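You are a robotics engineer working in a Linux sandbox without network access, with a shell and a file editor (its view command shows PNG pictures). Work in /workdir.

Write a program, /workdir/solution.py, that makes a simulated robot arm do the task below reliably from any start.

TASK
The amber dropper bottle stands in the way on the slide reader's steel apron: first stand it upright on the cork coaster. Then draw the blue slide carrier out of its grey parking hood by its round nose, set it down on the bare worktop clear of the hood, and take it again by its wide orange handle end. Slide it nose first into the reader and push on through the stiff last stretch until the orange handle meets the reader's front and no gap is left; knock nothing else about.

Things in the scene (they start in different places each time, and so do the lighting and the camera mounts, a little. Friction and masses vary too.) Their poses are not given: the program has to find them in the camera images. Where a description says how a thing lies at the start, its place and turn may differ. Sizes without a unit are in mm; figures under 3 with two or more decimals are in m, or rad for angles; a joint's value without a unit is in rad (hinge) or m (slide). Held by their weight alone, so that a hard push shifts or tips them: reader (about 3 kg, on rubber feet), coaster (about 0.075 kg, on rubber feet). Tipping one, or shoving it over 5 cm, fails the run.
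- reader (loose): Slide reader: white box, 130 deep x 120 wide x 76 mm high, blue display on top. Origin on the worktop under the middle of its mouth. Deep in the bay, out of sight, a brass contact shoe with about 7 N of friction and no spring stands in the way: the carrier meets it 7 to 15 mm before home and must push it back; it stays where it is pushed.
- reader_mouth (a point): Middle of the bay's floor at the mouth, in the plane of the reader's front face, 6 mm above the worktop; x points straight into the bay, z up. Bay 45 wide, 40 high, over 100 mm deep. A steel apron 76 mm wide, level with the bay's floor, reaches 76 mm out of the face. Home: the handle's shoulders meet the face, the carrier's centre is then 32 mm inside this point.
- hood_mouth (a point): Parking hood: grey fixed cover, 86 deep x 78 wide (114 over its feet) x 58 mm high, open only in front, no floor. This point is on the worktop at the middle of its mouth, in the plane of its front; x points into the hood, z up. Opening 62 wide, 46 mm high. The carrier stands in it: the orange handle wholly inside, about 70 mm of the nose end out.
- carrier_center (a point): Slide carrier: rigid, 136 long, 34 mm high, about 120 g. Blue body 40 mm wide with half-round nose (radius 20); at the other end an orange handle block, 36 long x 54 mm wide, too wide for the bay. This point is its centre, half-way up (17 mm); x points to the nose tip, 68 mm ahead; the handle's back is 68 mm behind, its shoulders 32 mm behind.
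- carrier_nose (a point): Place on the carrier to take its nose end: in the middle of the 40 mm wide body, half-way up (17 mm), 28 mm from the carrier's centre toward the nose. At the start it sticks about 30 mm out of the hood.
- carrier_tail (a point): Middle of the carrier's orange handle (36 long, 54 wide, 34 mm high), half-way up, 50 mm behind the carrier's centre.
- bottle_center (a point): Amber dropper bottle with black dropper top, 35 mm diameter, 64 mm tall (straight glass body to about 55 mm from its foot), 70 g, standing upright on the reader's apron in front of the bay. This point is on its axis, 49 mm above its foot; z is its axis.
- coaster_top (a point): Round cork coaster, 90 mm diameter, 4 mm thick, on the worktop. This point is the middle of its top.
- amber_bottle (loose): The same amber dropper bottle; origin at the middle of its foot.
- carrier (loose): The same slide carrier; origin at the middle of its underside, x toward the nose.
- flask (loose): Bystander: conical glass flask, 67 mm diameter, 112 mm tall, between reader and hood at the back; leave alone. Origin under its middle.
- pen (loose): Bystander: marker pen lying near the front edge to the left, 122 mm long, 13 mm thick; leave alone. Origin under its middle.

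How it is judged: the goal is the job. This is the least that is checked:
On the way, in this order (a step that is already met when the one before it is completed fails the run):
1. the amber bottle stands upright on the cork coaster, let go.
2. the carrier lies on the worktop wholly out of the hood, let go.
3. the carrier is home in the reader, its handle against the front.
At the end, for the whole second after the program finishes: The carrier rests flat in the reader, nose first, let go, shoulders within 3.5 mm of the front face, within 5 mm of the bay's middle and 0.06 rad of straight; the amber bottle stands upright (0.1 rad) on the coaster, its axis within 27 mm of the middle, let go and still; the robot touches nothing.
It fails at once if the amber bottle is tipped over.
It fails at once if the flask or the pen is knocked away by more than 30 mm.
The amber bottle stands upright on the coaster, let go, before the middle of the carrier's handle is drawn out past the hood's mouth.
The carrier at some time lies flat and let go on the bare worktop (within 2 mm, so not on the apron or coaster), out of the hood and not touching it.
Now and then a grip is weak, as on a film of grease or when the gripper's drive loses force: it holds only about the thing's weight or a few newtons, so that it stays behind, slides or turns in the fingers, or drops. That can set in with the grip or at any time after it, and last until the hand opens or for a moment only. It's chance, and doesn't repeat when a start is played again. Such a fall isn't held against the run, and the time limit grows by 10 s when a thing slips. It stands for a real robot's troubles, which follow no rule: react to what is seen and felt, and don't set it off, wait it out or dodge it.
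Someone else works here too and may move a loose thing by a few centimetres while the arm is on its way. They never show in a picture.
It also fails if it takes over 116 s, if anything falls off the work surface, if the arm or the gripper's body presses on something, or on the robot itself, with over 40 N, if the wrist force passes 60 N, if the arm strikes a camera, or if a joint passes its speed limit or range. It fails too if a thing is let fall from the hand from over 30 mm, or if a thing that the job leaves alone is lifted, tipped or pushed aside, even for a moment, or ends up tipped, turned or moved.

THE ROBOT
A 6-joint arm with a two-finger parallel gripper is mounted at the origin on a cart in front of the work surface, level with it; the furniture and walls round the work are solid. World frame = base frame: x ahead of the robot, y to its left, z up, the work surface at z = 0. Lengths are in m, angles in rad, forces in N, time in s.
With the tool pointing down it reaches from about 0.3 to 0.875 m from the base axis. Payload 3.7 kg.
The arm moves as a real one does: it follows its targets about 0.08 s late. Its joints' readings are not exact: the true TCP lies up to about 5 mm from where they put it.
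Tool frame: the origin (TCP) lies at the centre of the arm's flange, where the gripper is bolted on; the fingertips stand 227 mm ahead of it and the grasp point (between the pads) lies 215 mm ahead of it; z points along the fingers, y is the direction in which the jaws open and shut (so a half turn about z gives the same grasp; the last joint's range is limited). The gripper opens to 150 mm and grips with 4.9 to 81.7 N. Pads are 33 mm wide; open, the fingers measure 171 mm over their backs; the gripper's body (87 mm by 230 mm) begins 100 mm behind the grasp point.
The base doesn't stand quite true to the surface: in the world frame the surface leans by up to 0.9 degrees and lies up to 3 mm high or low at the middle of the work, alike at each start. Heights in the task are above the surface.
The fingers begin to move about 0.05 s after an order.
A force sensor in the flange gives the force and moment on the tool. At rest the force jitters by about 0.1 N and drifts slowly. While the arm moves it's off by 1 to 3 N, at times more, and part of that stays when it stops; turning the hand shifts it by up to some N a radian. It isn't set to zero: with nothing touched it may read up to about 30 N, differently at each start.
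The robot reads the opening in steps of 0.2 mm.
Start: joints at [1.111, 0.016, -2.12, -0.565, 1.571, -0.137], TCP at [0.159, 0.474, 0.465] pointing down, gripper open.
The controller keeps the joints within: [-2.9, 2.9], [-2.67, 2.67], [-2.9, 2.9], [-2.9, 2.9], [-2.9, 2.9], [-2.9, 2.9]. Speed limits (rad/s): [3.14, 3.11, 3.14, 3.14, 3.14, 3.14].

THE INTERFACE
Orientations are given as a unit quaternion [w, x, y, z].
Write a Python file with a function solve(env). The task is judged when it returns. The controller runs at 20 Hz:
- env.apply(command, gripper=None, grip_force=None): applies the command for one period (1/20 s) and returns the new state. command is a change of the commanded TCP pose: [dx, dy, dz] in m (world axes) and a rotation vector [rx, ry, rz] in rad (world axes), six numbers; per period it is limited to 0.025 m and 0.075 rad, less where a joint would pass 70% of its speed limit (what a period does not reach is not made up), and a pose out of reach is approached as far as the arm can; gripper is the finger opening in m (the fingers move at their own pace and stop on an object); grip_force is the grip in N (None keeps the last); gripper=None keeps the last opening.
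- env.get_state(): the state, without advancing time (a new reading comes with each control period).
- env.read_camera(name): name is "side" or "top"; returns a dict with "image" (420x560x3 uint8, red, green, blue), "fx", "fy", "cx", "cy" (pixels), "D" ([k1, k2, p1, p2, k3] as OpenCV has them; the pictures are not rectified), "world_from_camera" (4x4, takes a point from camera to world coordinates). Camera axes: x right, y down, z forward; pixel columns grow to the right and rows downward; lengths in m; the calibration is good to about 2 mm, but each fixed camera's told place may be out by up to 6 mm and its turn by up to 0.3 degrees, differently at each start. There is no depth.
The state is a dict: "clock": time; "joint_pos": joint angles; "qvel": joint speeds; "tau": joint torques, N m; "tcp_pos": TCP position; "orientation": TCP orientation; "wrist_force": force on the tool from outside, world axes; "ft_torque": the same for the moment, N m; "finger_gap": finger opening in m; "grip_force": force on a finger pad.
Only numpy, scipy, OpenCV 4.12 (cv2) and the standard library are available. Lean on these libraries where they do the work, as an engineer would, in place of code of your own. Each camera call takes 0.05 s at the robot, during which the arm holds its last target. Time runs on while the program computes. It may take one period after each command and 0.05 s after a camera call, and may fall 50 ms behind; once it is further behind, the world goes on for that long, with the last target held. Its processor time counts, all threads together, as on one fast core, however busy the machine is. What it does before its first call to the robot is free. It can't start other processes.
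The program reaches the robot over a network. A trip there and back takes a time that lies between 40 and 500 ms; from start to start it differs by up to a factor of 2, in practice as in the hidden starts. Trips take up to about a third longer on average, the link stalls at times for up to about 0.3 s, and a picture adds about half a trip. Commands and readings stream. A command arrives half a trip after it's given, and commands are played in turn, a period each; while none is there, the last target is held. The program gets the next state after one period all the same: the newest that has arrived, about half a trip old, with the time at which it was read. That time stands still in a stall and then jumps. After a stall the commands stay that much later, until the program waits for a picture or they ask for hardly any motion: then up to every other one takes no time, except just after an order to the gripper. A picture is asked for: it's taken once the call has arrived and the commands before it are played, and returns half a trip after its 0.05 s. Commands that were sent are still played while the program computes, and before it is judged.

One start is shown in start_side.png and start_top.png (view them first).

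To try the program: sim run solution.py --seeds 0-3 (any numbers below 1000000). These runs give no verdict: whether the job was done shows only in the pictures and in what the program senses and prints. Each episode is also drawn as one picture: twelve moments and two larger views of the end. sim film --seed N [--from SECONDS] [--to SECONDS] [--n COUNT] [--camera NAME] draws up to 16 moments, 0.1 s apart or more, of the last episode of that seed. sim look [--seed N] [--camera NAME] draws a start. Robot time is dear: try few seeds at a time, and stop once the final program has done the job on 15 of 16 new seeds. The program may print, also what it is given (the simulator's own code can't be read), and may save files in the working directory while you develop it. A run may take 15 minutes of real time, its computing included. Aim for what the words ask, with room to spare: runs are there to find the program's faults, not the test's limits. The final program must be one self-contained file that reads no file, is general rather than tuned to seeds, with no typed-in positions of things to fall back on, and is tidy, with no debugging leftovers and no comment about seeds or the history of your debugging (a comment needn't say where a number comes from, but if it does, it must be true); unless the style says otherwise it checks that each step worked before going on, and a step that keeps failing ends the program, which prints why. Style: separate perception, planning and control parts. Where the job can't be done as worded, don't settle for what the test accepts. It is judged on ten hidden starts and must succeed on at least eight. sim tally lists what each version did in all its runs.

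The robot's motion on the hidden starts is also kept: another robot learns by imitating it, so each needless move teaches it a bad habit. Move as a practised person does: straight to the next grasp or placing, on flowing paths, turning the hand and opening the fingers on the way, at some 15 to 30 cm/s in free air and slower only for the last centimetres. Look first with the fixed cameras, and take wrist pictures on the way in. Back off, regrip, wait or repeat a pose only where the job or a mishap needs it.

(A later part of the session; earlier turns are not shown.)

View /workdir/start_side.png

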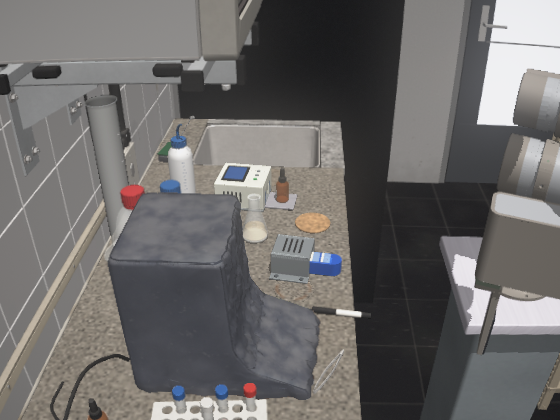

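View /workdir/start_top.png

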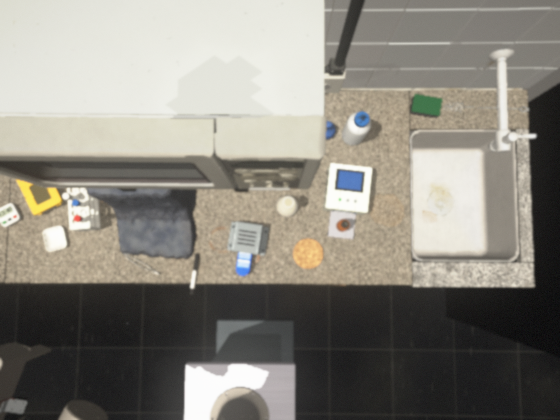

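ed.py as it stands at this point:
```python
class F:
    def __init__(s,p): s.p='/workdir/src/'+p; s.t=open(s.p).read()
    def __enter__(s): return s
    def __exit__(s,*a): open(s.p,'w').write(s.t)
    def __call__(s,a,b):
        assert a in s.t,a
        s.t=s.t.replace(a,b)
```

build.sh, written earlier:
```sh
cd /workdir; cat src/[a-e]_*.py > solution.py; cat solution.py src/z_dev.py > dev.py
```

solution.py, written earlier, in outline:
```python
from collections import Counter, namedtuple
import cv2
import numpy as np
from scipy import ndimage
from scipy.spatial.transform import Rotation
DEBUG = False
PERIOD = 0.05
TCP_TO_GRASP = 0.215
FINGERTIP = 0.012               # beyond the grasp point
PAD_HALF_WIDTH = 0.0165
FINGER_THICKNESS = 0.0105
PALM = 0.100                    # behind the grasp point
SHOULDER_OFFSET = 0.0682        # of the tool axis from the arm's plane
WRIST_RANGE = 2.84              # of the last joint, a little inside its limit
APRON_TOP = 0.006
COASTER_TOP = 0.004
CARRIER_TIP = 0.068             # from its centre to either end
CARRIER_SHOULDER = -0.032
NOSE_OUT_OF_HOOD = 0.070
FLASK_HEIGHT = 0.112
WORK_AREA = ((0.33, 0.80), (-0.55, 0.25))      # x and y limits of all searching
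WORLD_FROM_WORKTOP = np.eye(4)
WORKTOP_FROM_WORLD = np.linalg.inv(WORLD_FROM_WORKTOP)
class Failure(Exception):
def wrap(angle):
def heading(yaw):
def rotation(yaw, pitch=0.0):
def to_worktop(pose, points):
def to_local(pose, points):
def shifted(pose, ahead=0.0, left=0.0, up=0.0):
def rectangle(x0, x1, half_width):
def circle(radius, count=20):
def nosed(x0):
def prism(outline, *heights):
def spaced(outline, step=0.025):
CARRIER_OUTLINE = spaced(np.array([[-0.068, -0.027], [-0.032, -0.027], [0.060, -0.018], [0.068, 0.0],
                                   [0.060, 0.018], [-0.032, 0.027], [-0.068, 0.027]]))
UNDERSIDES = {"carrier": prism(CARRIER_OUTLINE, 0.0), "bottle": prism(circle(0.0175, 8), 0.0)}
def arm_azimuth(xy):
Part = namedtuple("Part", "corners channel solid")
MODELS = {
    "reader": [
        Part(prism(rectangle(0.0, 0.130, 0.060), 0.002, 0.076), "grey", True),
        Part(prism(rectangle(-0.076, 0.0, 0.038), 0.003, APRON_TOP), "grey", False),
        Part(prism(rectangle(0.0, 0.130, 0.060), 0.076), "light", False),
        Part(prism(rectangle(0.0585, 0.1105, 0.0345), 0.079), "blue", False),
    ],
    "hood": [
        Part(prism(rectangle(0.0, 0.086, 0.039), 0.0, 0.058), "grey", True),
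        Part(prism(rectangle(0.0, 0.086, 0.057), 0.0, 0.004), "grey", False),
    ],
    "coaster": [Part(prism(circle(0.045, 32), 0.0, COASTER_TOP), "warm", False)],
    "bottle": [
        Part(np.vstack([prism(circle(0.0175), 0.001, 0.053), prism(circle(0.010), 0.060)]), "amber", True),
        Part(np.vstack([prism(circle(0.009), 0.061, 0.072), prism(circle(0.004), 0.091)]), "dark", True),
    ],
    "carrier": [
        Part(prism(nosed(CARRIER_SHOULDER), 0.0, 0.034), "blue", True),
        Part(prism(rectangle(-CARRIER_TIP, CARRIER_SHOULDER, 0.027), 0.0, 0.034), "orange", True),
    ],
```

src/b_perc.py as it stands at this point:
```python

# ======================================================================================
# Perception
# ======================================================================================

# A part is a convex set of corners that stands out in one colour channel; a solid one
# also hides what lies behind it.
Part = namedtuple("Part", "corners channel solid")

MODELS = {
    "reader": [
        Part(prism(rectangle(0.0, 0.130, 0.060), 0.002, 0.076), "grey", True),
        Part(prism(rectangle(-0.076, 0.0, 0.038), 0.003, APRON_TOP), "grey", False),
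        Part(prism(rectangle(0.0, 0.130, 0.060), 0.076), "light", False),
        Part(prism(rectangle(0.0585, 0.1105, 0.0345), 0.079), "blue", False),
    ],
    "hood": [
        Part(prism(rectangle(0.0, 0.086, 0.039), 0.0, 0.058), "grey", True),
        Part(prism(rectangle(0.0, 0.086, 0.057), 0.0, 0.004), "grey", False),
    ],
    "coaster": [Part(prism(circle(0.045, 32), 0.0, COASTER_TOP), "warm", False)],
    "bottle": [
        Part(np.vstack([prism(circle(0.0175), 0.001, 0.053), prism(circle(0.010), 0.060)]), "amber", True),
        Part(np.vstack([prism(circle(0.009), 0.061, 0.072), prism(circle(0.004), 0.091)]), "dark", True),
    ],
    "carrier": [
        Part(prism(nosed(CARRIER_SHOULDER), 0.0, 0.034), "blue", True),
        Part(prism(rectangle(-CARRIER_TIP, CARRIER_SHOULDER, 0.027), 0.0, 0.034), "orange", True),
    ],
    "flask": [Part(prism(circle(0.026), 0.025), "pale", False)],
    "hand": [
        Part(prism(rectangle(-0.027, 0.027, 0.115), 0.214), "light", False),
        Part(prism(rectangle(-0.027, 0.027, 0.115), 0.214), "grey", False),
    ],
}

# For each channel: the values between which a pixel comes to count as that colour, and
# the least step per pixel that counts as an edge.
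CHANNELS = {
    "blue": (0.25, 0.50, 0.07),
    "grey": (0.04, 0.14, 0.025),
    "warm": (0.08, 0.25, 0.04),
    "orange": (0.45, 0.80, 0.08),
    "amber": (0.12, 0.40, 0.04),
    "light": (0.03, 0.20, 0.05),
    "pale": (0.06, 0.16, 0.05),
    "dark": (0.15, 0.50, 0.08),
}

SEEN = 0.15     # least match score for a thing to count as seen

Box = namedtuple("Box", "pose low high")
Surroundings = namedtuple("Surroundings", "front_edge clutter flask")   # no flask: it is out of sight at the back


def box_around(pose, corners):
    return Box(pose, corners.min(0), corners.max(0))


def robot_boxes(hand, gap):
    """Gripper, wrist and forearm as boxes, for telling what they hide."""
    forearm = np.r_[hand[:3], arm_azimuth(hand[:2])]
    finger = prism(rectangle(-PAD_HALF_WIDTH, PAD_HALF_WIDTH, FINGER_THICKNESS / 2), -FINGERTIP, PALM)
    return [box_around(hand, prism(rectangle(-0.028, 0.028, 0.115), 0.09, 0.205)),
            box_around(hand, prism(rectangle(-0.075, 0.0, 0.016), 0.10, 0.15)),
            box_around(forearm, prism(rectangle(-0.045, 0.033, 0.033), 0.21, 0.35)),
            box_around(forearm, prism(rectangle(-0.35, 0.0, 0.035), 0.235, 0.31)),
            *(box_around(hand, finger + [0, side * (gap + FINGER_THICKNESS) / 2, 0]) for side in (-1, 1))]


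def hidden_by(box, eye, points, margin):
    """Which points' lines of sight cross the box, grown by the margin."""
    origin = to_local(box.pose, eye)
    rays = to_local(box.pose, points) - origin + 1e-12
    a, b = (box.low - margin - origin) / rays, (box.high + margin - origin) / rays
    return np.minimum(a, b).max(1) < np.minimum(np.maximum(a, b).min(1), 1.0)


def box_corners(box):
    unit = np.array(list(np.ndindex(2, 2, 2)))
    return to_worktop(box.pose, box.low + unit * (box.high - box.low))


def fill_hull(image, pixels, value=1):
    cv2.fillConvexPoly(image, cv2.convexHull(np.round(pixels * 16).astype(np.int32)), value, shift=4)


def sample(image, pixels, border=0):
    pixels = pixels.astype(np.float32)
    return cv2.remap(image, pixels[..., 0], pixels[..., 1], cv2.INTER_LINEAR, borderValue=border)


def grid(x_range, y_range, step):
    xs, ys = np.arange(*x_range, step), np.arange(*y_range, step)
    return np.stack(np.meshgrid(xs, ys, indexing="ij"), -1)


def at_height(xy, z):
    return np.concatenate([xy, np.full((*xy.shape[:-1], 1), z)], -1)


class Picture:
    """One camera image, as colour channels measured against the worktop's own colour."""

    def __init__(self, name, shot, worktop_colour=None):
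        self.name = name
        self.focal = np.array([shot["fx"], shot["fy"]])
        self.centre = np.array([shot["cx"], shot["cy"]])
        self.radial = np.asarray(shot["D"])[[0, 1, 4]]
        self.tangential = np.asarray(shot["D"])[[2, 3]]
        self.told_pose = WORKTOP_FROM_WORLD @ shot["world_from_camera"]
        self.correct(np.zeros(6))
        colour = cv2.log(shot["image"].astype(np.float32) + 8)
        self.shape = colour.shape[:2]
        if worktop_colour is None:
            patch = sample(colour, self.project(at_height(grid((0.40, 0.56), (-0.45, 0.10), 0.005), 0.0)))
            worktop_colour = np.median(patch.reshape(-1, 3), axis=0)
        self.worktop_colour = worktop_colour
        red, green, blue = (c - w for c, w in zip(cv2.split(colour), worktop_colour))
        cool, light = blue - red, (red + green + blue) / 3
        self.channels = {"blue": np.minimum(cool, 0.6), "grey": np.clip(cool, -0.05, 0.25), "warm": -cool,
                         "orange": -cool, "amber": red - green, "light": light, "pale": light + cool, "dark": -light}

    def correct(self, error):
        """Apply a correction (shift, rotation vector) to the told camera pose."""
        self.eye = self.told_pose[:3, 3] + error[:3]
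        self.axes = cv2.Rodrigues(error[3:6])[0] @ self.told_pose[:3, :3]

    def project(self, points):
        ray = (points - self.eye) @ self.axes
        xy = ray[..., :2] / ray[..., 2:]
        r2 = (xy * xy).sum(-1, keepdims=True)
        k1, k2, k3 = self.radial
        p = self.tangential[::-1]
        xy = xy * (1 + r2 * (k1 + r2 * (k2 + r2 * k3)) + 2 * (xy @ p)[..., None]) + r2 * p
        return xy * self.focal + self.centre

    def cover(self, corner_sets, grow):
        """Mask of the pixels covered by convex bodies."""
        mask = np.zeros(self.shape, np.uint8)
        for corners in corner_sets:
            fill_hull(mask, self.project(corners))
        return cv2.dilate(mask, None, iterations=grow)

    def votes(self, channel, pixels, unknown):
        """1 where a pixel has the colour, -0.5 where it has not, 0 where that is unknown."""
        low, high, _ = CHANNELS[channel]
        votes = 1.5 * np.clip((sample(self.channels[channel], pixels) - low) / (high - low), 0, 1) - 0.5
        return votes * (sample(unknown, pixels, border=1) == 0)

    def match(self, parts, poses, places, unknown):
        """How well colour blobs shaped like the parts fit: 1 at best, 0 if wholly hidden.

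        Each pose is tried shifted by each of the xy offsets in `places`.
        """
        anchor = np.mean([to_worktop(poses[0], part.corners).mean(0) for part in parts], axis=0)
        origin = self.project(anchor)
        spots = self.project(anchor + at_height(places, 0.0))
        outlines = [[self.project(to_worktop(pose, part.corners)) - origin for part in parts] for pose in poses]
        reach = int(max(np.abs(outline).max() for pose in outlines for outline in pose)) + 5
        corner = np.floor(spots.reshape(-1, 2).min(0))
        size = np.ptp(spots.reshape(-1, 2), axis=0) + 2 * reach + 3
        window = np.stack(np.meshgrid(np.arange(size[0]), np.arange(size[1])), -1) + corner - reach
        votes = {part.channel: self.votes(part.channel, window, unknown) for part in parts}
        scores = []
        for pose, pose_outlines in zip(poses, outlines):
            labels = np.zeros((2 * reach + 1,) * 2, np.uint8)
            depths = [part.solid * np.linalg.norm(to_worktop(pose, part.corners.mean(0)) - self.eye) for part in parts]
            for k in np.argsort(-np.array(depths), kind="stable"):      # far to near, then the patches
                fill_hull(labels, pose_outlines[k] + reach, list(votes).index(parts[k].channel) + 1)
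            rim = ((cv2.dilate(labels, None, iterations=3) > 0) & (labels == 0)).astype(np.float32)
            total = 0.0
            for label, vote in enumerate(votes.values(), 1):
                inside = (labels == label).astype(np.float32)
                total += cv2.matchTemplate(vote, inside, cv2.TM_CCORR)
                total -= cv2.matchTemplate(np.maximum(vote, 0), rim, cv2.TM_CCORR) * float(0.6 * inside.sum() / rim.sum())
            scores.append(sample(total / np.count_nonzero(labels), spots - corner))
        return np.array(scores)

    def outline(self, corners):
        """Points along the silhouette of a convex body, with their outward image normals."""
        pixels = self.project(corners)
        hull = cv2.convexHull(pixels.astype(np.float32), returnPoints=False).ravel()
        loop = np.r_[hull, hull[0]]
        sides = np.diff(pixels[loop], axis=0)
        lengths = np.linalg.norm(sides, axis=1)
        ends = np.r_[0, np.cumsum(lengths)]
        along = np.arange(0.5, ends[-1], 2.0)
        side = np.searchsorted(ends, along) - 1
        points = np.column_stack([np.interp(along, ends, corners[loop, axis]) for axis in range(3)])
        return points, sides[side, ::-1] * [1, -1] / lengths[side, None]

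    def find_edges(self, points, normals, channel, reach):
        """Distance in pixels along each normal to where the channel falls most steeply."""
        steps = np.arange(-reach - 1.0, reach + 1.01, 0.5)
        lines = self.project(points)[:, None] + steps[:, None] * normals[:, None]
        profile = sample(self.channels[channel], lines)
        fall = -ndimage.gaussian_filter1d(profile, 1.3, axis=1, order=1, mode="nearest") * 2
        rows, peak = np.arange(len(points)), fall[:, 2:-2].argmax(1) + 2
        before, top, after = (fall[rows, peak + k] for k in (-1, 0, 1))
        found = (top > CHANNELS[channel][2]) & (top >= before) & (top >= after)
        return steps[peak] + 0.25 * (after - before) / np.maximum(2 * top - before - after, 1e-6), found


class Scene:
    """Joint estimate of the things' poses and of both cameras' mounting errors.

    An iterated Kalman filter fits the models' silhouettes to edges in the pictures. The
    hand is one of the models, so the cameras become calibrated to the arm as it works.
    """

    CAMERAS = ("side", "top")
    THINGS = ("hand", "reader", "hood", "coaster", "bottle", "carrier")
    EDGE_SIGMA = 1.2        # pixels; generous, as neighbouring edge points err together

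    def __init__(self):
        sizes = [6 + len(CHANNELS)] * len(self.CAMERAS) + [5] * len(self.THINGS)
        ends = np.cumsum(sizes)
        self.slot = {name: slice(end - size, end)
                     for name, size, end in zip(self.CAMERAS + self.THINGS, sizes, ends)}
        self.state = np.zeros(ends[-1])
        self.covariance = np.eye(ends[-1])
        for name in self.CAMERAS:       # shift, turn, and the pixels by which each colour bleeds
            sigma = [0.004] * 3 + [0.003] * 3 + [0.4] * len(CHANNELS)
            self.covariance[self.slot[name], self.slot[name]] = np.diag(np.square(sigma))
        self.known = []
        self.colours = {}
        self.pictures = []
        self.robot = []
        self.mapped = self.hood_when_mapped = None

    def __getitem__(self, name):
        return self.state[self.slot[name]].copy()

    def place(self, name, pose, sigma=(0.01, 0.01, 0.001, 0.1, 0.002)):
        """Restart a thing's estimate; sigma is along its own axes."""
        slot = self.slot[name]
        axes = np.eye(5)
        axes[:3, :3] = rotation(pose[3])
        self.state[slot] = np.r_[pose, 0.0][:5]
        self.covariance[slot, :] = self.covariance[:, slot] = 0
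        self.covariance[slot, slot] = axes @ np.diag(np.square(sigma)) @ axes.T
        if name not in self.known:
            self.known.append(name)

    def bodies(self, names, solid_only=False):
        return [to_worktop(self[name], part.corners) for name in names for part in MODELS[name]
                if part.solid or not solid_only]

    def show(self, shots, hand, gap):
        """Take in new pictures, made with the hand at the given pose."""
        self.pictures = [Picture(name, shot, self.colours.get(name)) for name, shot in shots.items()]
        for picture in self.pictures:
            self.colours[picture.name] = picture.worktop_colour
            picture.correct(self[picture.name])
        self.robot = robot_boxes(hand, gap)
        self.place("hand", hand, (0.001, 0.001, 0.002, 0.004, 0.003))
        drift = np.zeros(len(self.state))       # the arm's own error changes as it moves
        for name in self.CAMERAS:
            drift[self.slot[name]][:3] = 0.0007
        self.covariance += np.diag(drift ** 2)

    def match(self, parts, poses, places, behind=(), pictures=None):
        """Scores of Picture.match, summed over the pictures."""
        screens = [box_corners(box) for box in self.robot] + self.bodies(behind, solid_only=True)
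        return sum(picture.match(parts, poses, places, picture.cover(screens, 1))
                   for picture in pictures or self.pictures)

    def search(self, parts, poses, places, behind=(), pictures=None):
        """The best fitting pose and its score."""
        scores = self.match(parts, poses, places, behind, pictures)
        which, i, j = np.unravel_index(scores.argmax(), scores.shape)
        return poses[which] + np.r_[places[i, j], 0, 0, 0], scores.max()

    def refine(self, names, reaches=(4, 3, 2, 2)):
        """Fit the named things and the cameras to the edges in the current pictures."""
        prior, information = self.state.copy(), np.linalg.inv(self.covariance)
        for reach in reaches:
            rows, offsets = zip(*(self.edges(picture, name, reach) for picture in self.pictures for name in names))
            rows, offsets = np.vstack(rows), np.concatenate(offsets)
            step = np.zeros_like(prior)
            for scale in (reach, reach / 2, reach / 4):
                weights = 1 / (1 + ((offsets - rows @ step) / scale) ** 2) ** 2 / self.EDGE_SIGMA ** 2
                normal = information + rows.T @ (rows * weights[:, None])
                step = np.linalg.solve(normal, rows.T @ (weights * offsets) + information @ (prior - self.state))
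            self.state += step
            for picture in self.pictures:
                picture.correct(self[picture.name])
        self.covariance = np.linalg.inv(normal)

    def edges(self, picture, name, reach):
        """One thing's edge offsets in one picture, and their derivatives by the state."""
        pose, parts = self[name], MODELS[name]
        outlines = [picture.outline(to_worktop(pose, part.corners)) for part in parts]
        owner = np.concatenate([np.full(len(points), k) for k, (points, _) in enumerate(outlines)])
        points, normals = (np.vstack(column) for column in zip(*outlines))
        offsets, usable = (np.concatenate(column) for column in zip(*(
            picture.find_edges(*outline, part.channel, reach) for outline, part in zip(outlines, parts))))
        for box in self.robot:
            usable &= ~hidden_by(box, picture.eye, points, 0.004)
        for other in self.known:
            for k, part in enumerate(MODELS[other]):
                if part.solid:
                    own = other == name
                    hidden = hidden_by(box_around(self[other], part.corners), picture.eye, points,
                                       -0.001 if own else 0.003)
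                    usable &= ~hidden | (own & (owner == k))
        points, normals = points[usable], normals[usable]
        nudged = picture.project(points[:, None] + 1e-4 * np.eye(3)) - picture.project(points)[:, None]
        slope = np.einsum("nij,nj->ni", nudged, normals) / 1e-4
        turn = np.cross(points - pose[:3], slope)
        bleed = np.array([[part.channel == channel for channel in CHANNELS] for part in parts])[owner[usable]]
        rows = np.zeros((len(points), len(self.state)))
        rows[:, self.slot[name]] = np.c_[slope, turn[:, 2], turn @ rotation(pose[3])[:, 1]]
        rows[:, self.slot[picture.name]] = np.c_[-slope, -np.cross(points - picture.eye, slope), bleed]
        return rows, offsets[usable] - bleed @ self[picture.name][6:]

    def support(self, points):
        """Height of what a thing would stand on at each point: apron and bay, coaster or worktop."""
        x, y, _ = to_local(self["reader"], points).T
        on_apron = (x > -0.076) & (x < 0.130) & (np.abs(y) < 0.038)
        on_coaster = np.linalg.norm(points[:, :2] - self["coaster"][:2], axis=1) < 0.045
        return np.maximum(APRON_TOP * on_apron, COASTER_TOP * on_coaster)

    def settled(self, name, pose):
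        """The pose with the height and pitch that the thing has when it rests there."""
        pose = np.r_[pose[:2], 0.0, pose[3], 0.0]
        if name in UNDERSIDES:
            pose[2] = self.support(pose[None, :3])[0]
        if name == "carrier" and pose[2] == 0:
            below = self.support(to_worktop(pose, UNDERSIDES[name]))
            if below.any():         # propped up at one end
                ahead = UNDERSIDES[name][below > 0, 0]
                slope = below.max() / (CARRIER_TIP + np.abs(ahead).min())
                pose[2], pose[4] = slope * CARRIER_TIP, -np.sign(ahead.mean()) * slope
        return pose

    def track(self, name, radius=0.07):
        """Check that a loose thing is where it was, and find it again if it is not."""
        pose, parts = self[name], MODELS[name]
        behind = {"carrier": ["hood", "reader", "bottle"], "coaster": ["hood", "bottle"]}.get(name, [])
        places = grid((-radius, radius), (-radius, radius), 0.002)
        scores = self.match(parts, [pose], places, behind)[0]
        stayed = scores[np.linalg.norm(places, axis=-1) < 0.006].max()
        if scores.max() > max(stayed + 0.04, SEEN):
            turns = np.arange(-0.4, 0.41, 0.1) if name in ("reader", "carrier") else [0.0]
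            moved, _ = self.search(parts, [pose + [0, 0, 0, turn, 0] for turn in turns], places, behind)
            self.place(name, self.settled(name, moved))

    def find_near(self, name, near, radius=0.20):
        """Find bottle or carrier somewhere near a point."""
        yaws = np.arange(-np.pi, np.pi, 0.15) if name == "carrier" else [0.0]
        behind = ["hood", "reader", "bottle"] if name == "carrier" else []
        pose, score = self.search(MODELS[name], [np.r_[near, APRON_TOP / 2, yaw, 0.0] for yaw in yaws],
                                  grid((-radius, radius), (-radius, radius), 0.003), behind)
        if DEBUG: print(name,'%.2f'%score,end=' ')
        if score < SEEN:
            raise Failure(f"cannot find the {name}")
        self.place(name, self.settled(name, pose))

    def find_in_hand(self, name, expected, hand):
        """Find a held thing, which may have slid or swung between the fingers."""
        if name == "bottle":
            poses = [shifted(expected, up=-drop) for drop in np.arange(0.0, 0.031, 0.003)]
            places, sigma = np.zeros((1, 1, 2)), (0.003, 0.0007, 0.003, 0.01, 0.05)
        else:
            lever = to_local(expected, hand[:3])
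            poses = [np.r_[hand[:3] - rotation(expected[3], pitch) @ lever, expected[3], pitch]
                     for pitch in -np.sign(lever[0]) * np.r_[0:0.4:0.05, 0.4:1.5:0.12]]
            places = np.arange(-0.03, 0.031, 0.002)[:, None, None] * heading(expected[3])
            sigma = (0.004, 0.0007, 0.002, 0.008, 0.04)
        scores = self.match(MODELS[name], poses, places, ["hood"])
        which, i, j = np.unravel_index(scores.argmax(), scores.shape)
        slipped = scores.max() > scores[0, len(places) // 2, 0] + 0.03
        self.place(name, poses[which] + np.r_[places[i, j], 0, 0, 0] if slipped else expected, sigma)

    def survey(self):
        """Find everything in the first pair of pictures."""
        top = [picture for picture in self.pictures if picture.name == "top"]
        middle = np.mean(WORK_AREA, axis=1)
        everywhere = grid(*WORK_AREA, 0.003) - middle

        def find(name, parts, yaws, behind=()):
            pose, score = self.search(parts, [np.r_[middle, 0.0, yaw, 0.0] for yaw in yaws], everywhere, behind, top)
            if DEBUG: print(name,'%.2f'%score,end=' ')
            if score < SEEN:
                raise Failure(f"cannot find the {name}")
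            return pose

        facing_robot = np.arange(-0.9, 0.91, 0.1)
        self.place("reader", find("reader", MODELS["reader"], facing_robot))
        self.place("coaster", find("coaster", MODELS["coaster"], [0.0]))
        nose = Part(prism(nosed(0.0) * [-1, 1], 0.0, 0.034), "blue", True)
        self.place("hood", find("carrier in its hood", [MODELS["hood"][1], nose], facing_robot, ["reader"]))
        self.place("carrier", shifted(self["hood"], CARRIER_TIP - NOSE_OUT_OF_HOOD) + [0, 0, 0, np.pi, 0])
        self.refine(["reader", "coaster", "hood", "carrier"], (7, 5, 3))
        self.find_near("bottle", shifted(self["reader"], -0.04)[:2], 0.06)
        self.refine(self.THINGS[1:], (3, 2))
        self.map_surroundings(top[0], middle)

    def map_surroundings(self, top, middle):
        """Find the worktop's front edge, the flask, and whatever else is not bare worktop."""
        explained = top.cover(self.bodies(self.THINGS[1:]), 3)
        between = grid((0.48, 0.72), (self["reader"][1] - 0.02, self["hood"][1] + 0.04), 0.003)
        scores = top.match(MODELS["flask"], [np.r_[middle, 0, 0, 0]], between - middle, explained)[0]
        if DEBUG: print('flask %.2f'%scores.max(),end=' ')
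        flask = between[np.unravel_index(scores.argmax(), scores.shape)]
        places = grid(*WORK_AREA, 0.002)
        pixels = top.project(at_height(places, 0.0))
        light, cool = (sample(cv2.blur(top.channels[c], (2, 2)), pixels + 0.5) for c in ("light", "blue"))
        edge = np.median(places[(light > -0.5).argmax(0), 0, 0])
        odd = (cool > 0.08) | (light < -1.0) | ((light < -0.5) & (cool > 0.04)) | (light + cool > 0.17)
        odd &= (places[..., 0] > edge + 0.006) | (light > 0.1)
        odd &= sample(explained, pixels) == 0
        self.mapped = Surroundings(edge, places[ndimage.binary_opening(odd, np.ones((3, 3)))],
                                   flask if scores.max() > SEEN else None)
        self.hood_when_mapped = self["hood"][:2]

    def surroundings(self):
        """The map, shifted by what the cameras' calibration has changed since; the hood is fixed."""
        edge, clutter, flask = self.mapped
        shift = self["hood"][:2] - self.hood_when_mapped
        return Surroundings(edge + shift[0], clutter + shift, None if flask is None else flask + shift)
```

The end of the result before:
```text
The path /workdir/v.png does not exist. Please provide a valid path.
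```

```bash
cd /workdir; cat > tb.py <<'E'
import solution,util
from solution import *
solution.SEEN=-1
np.set_printoptions(precision=2,suppress=True,linewidth=200)
ims=[]
for d in util.load():
    shots={n:d[n][0] for n in('side','top')}
    sc=Scene();sc.show(shots,np.array([.158,.474,.25,1.25]),.15);sc.survey()
    s=''
    for p in sc.pictures:
        b,c=sc.bodies(['bottle']);mb=p.cover([b],0)>0;mc=p.cover([c],0)>0;mk=p.cover(sc.bodies(['coaster']),0)>0
        s+=f"{p.name} amber{np.percentile(p.channels['amber'][mb&~mc],[25,50,75])} dk{np.percentile(p.channels['dark'][mb&~mc],[25,75])} cap{np.percentile(p.channels['dark'][mc],[25,75])} cork{np.percentile(p.channels['amber'][mk],[50,90])} sc %.2f "%sc.match(MODELS['bottle'],[sc['bottle']],np.zeros((1,1,2)),pictures=[p]).max()
    print(s)
E
OMP_NUM_THREADS=1 python3 tb.py
```

```text
side amber[-0.01  0.21  0.33] dk[0.03 0.52] cap[0.72 0.99] cork[0.11 0.16] sc 0.20 top amber[0.01 0.12 0.35] dk[-0.12  0.41] cap[0.46 0.8 ] cork[0.15 0.18] sc 0.20 
side amber[0.25 0.32 0.34] dk[0.41 0.52] cap[0.64 0.94] cork[0.19 0.2 ] sc 0.46 top amber[0.01 0.11 0.34] dk[-0.14  0.36] cap[0.51 0.7 ] cork[0.19 0.21] sc 0.23 
side amber[0.12 0.21 0.26] dk[0.31 0.52] cap[0.59 0.79] cork[0.14 0.17] sc 0.15 top amber[0.01 0.15 0.33] dk[-0.05  0.41] cap[0.45 0.82] cork[0.06 0.11] sc 0.20 
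side amber[0.01 0.18 0.23] dk[0.09 0.44] cap[0.54 0.72] cork[0.14 0.15] sc 0.04 top amber[-0.07  0.04  0.33] dk[-0.22  0.38] cap[0.49 0.79] cork[0.03 0.08] sc 0.17 
side amber[0.17 0.25 0.31] dk[0.44 0.69] cap[0.86 1.29] cork[0.09 0.14] sc 0.31 top amber[-0.05  0.12  0.36] dk[-0.17  0.43] cap[0.51 0.83] cork[0.01 0.05] sc 0.22 
side amber[-0.01  0.17  0.3 ] dk[0.05 0.53] cap[0.71 1.01] cork[0.14 0.17] sc 0.16 top amber[0.   0.11 0.32] dk[-0.18  0.38] cap[0.53 0.76] cork[0.14 0.16] sc 0.21 
side amber[0.01 0.22 0.28] dk[-0.05  0.25] cap[0.32 0.42] cork[0.16 0.17] sc -0.00 top amber[0.02 0.13 0.32] dk[-0.02  0.33] cap[0.48 0.72] cork[0.2  0.21] sc 0.21 
side amber[0.16 0.28 0.32] dk[0.4  0.59] cap[0.78 1.18] cork[0.17 0.2 ] sc 0.33 top amber[-0.02  0.11  0.29] dk[-0.12  0.33] cap[0.42 0.66] cork[0.09 0.12] sc 0.09 
side amber[0.05 0.23 0.3 ] dk[0.21 0.59] cap[0.71 1.19] cork[0.19 0.21] sc 0.24 top amber[-0.01  0.1   0.31] dk[-0.27  0.36] cap[0.53 0.77] cork[0.13 0.16] sc 0.14 
side amber[0.18 0.31 0.35] dk[0.32 0.49] cap[0.73 1.05] cork[0.17 0.18] sc 0.43 top amber[0.01 0.1  0.24] dk[-0.12  0.23] cap[0.4  0.52] cork[0.11 0.13] sc 0.05 
side amber[0.26 0.35 0.38] dk[0.32 0.45] cap[0.51 0.86] cork[0.18 0.2 ] sc 0.56 top amber[0.02 0.16 0.38] dk[0.04 0.46] cap[0.54 0.76] cork[0.18 0.2 ] sc 0.27 
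side amber[0.13 0.17 0.2 ] dk[0.21 0.29] cap[0.39 0.5 ] cork[0.14 0.15] sc -0.03 top amber[0.   0.11 0.29] dk[-0.2   0.32] cap[0.4  0.66] cork[0.14 0.16] sc 0.09 
side amber[0.04 0.24 0.29] dk[0.14 0.58] cap[0.78 1.06] cork[0.14 0.17] sc 0.17 top amber[-0.03  0.05  0.24] dk[-0.24  0.25] cap[0.42 0.52] cork[0.17 0.18] sc 0.03 
side amber[0.23 0.28 0.31] dk[0.43 0.64] cap[0.75 1.08] cork[0.19 0.21] sc 0.41 top amber[0.03 0.11 0.32] dk[-0.21  0.37] cap[0.55 0.67] cork[0.22 0.23] sc 0.17 
side amber[-0.01  0.11  0.19] dk[0.21 0.49] cap[0.55 0.77] cork[0.14 0.17] sc -0.06 top amber[-0.02  0.1   0.34] dk[-0.12  0.47] cap[0.45 0.84] cork[0.14 0.16] sc 0.20 
side amber[0.05 0.22 0.26] dk[0.2  0.46] cap[0.56 0.8 ] cork[0.17 0.18] sc 0.14 top amber[-0.01  0.12  0.39] dk[-0.13  0.44] cap[0.54 0.81] cork[0.12 0.15] sc 0.26
```

```bash
cd /workdir; python3 - <<'E'
from ed import F
with F('b_perc.py') as r:
    r('"amber": red - green','"amber": np.minimum(red - green, 0.2 - 0.5 * light)')
    r('"amber": (0.12, 0.40, 0.04)','"amber": (0.05, 0.20, 0.035)')
    r('"dark": (0.15, 0.50, 0.08)','"dark": (0.20, 0.45, 0.08)')
E
sh build.sh; OMP_NUM_THREADS=1 python3 tb.py | sed -E 's/amber\[[^]]*\] dk[^]]*\] cap[^]]*\]//g' | paste - -;  OMP_NUM_THREADS=1 python3 tplan.py
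```

View /workdir/v.png

```text
side  cork[0.1  0.13] sc 0.44 top  cork[0.13 0.15] sc 0.39 	side  cork[0.17 0.19] sc 0.74 top  cork[0.18 0.2 ] sc 0.43 
side  cork[0.09 0.12] sc 0.67 top  cork[0.06 0.11] sc 0.40 	side  cork[0.12 0.15] sc 0.45 top  cork[0.03 0.08] sc 0.29 
side  cork[0.09 0.13] sc 0.70 top  cork[0.01 0.05] sc 0.37 	side  cork[0.12 0.15] sc 0.45 top  cork[0.14 0.16] sc 0.41 
side  cork[0.16 0.17] sc 0.37 top  cork[0.16 0.19] sc 0.43 	side  cork[0.14 0.17] sc 0.69 top  cork[0.09 0.12] sc 0.34 
side  cork[0.08 0.12] sc 0.62 top  cork[0.13 0.16] sc 0.32 	side  cork[0.15 0.18] sc 0.71 top  cork[0.11 0.13] sc 0.35 
side  cork[0.13 0.16] sc 0.73 top  cork[0.16 0.18] sc 0.45 	side  cork[0.11 0.14] sc 0.56 top  cork[0.13 0.16] sc 0.34 
side  cork[0.12 0.15] sc 0.48 top  cork[0.15 0.17] sc 0.27 	side  cork[0.16 0.19] sc 0.78 top  cork[0.19 0.22] sc 0.37 
side  cork[0.13 0.16] sc 0.31 top  cork[0.14 0.16] sc 0.35 	side  cork[0.15 0.18] sc 0.58 top  cork[0.12 0.15] sc 0.42 
reader 0.75 coaster 0.96 carrier in its hood 0.81 bottle 0.84 flask 0.10 z 14 17 flip 0 c 0.2 0.3 t0.15
reader 0.77 coaster 0.95 carrier in its hood 0.73 bottle 1.18 flask 0.69 z 14 17 flip -3 c 0.3 0.4 t0.14
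reader 0.74 coaster 0.96 carrier in its hood 0.73 bottle 1.03 flask 0.44 z 14 17 flip 0 c 0.3 0.3 t0.16
reader 0.75 coaster 0.86 carrier in its hood 0.71 bottle 0.70 flask 0.50 z 14 17 flip 0 c 0.2 0.4 t0.17
reader 0.74 coaster 0.76 carrier in its hood 0.78 bottle 1.05 flask 0.69 z 14 17 flip 0 c 0.2 0.4 t0.16
reader 0.77 coaster 0.93 carrier in its hood 0.69 bottle 0.83 flask 0.82 z 16 17 flip 0 c 0.3 0.3 t0.15
reader 0.75 coaster 0.92 carrier in its hood 0.83 bottle 0.78 flask 0.82 z 14 67 flip -3 c 0.2 0.7 t0.15
reader 0.71 coaster 0.91 carrier in its hood 0.77 bottle 1.01 flask 0.00 z 14 17 flip 0 c 0.3 0.5 t0.15
reader 0.76 coaster 0.93 carrier in its hood 0.74 bottle 0.95 flask 0.00 z 14 17 flip 0 c 0.3 0.3 t0.15
reader 0.75 coaster 0.93 carrier in its hood 0.78 bottle 1.03 flask 0.90 z 106 18 flip 0 c 1.3 0.3 t0.13
reader 0.72 coaster 0.95 carrier in its hood 0.74 bottle 1.17 flask 0.63 z 16 17 flip 0 c 0.5 0.4 t0.15
reader 0.74 coaster 0.93 carrier in its hood 0.53 bottle 0.86 flask 0.76 z 14 97 flip 0 c 0.2 0.8 t0.17
reader 0.74 coaster 0.93 carrier in its hood 0.73 bottle 0.74 flask 0.00 z 14 87 flip 0 c 0.3 0.7 t0.15
reader 0.78 coaster 0.93 carrier in its hood 0.77 bottle 1.12 flask 0.82 z 106 18 flip 0 c 1.4 0.3 t0.14
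reader 0.76 coaster 0.92 carrier in its hood 0.78 bottle 0.64 flask 0.00 z 14 17 flip 0 c 0.3 0.3 t0.15
reader 0.69 coaster 0.95 carrier in its hood 0.80 bottle 1.00 flask 0.16 z 69 17 flip 0 c 0.8 0.2 t0.15
```

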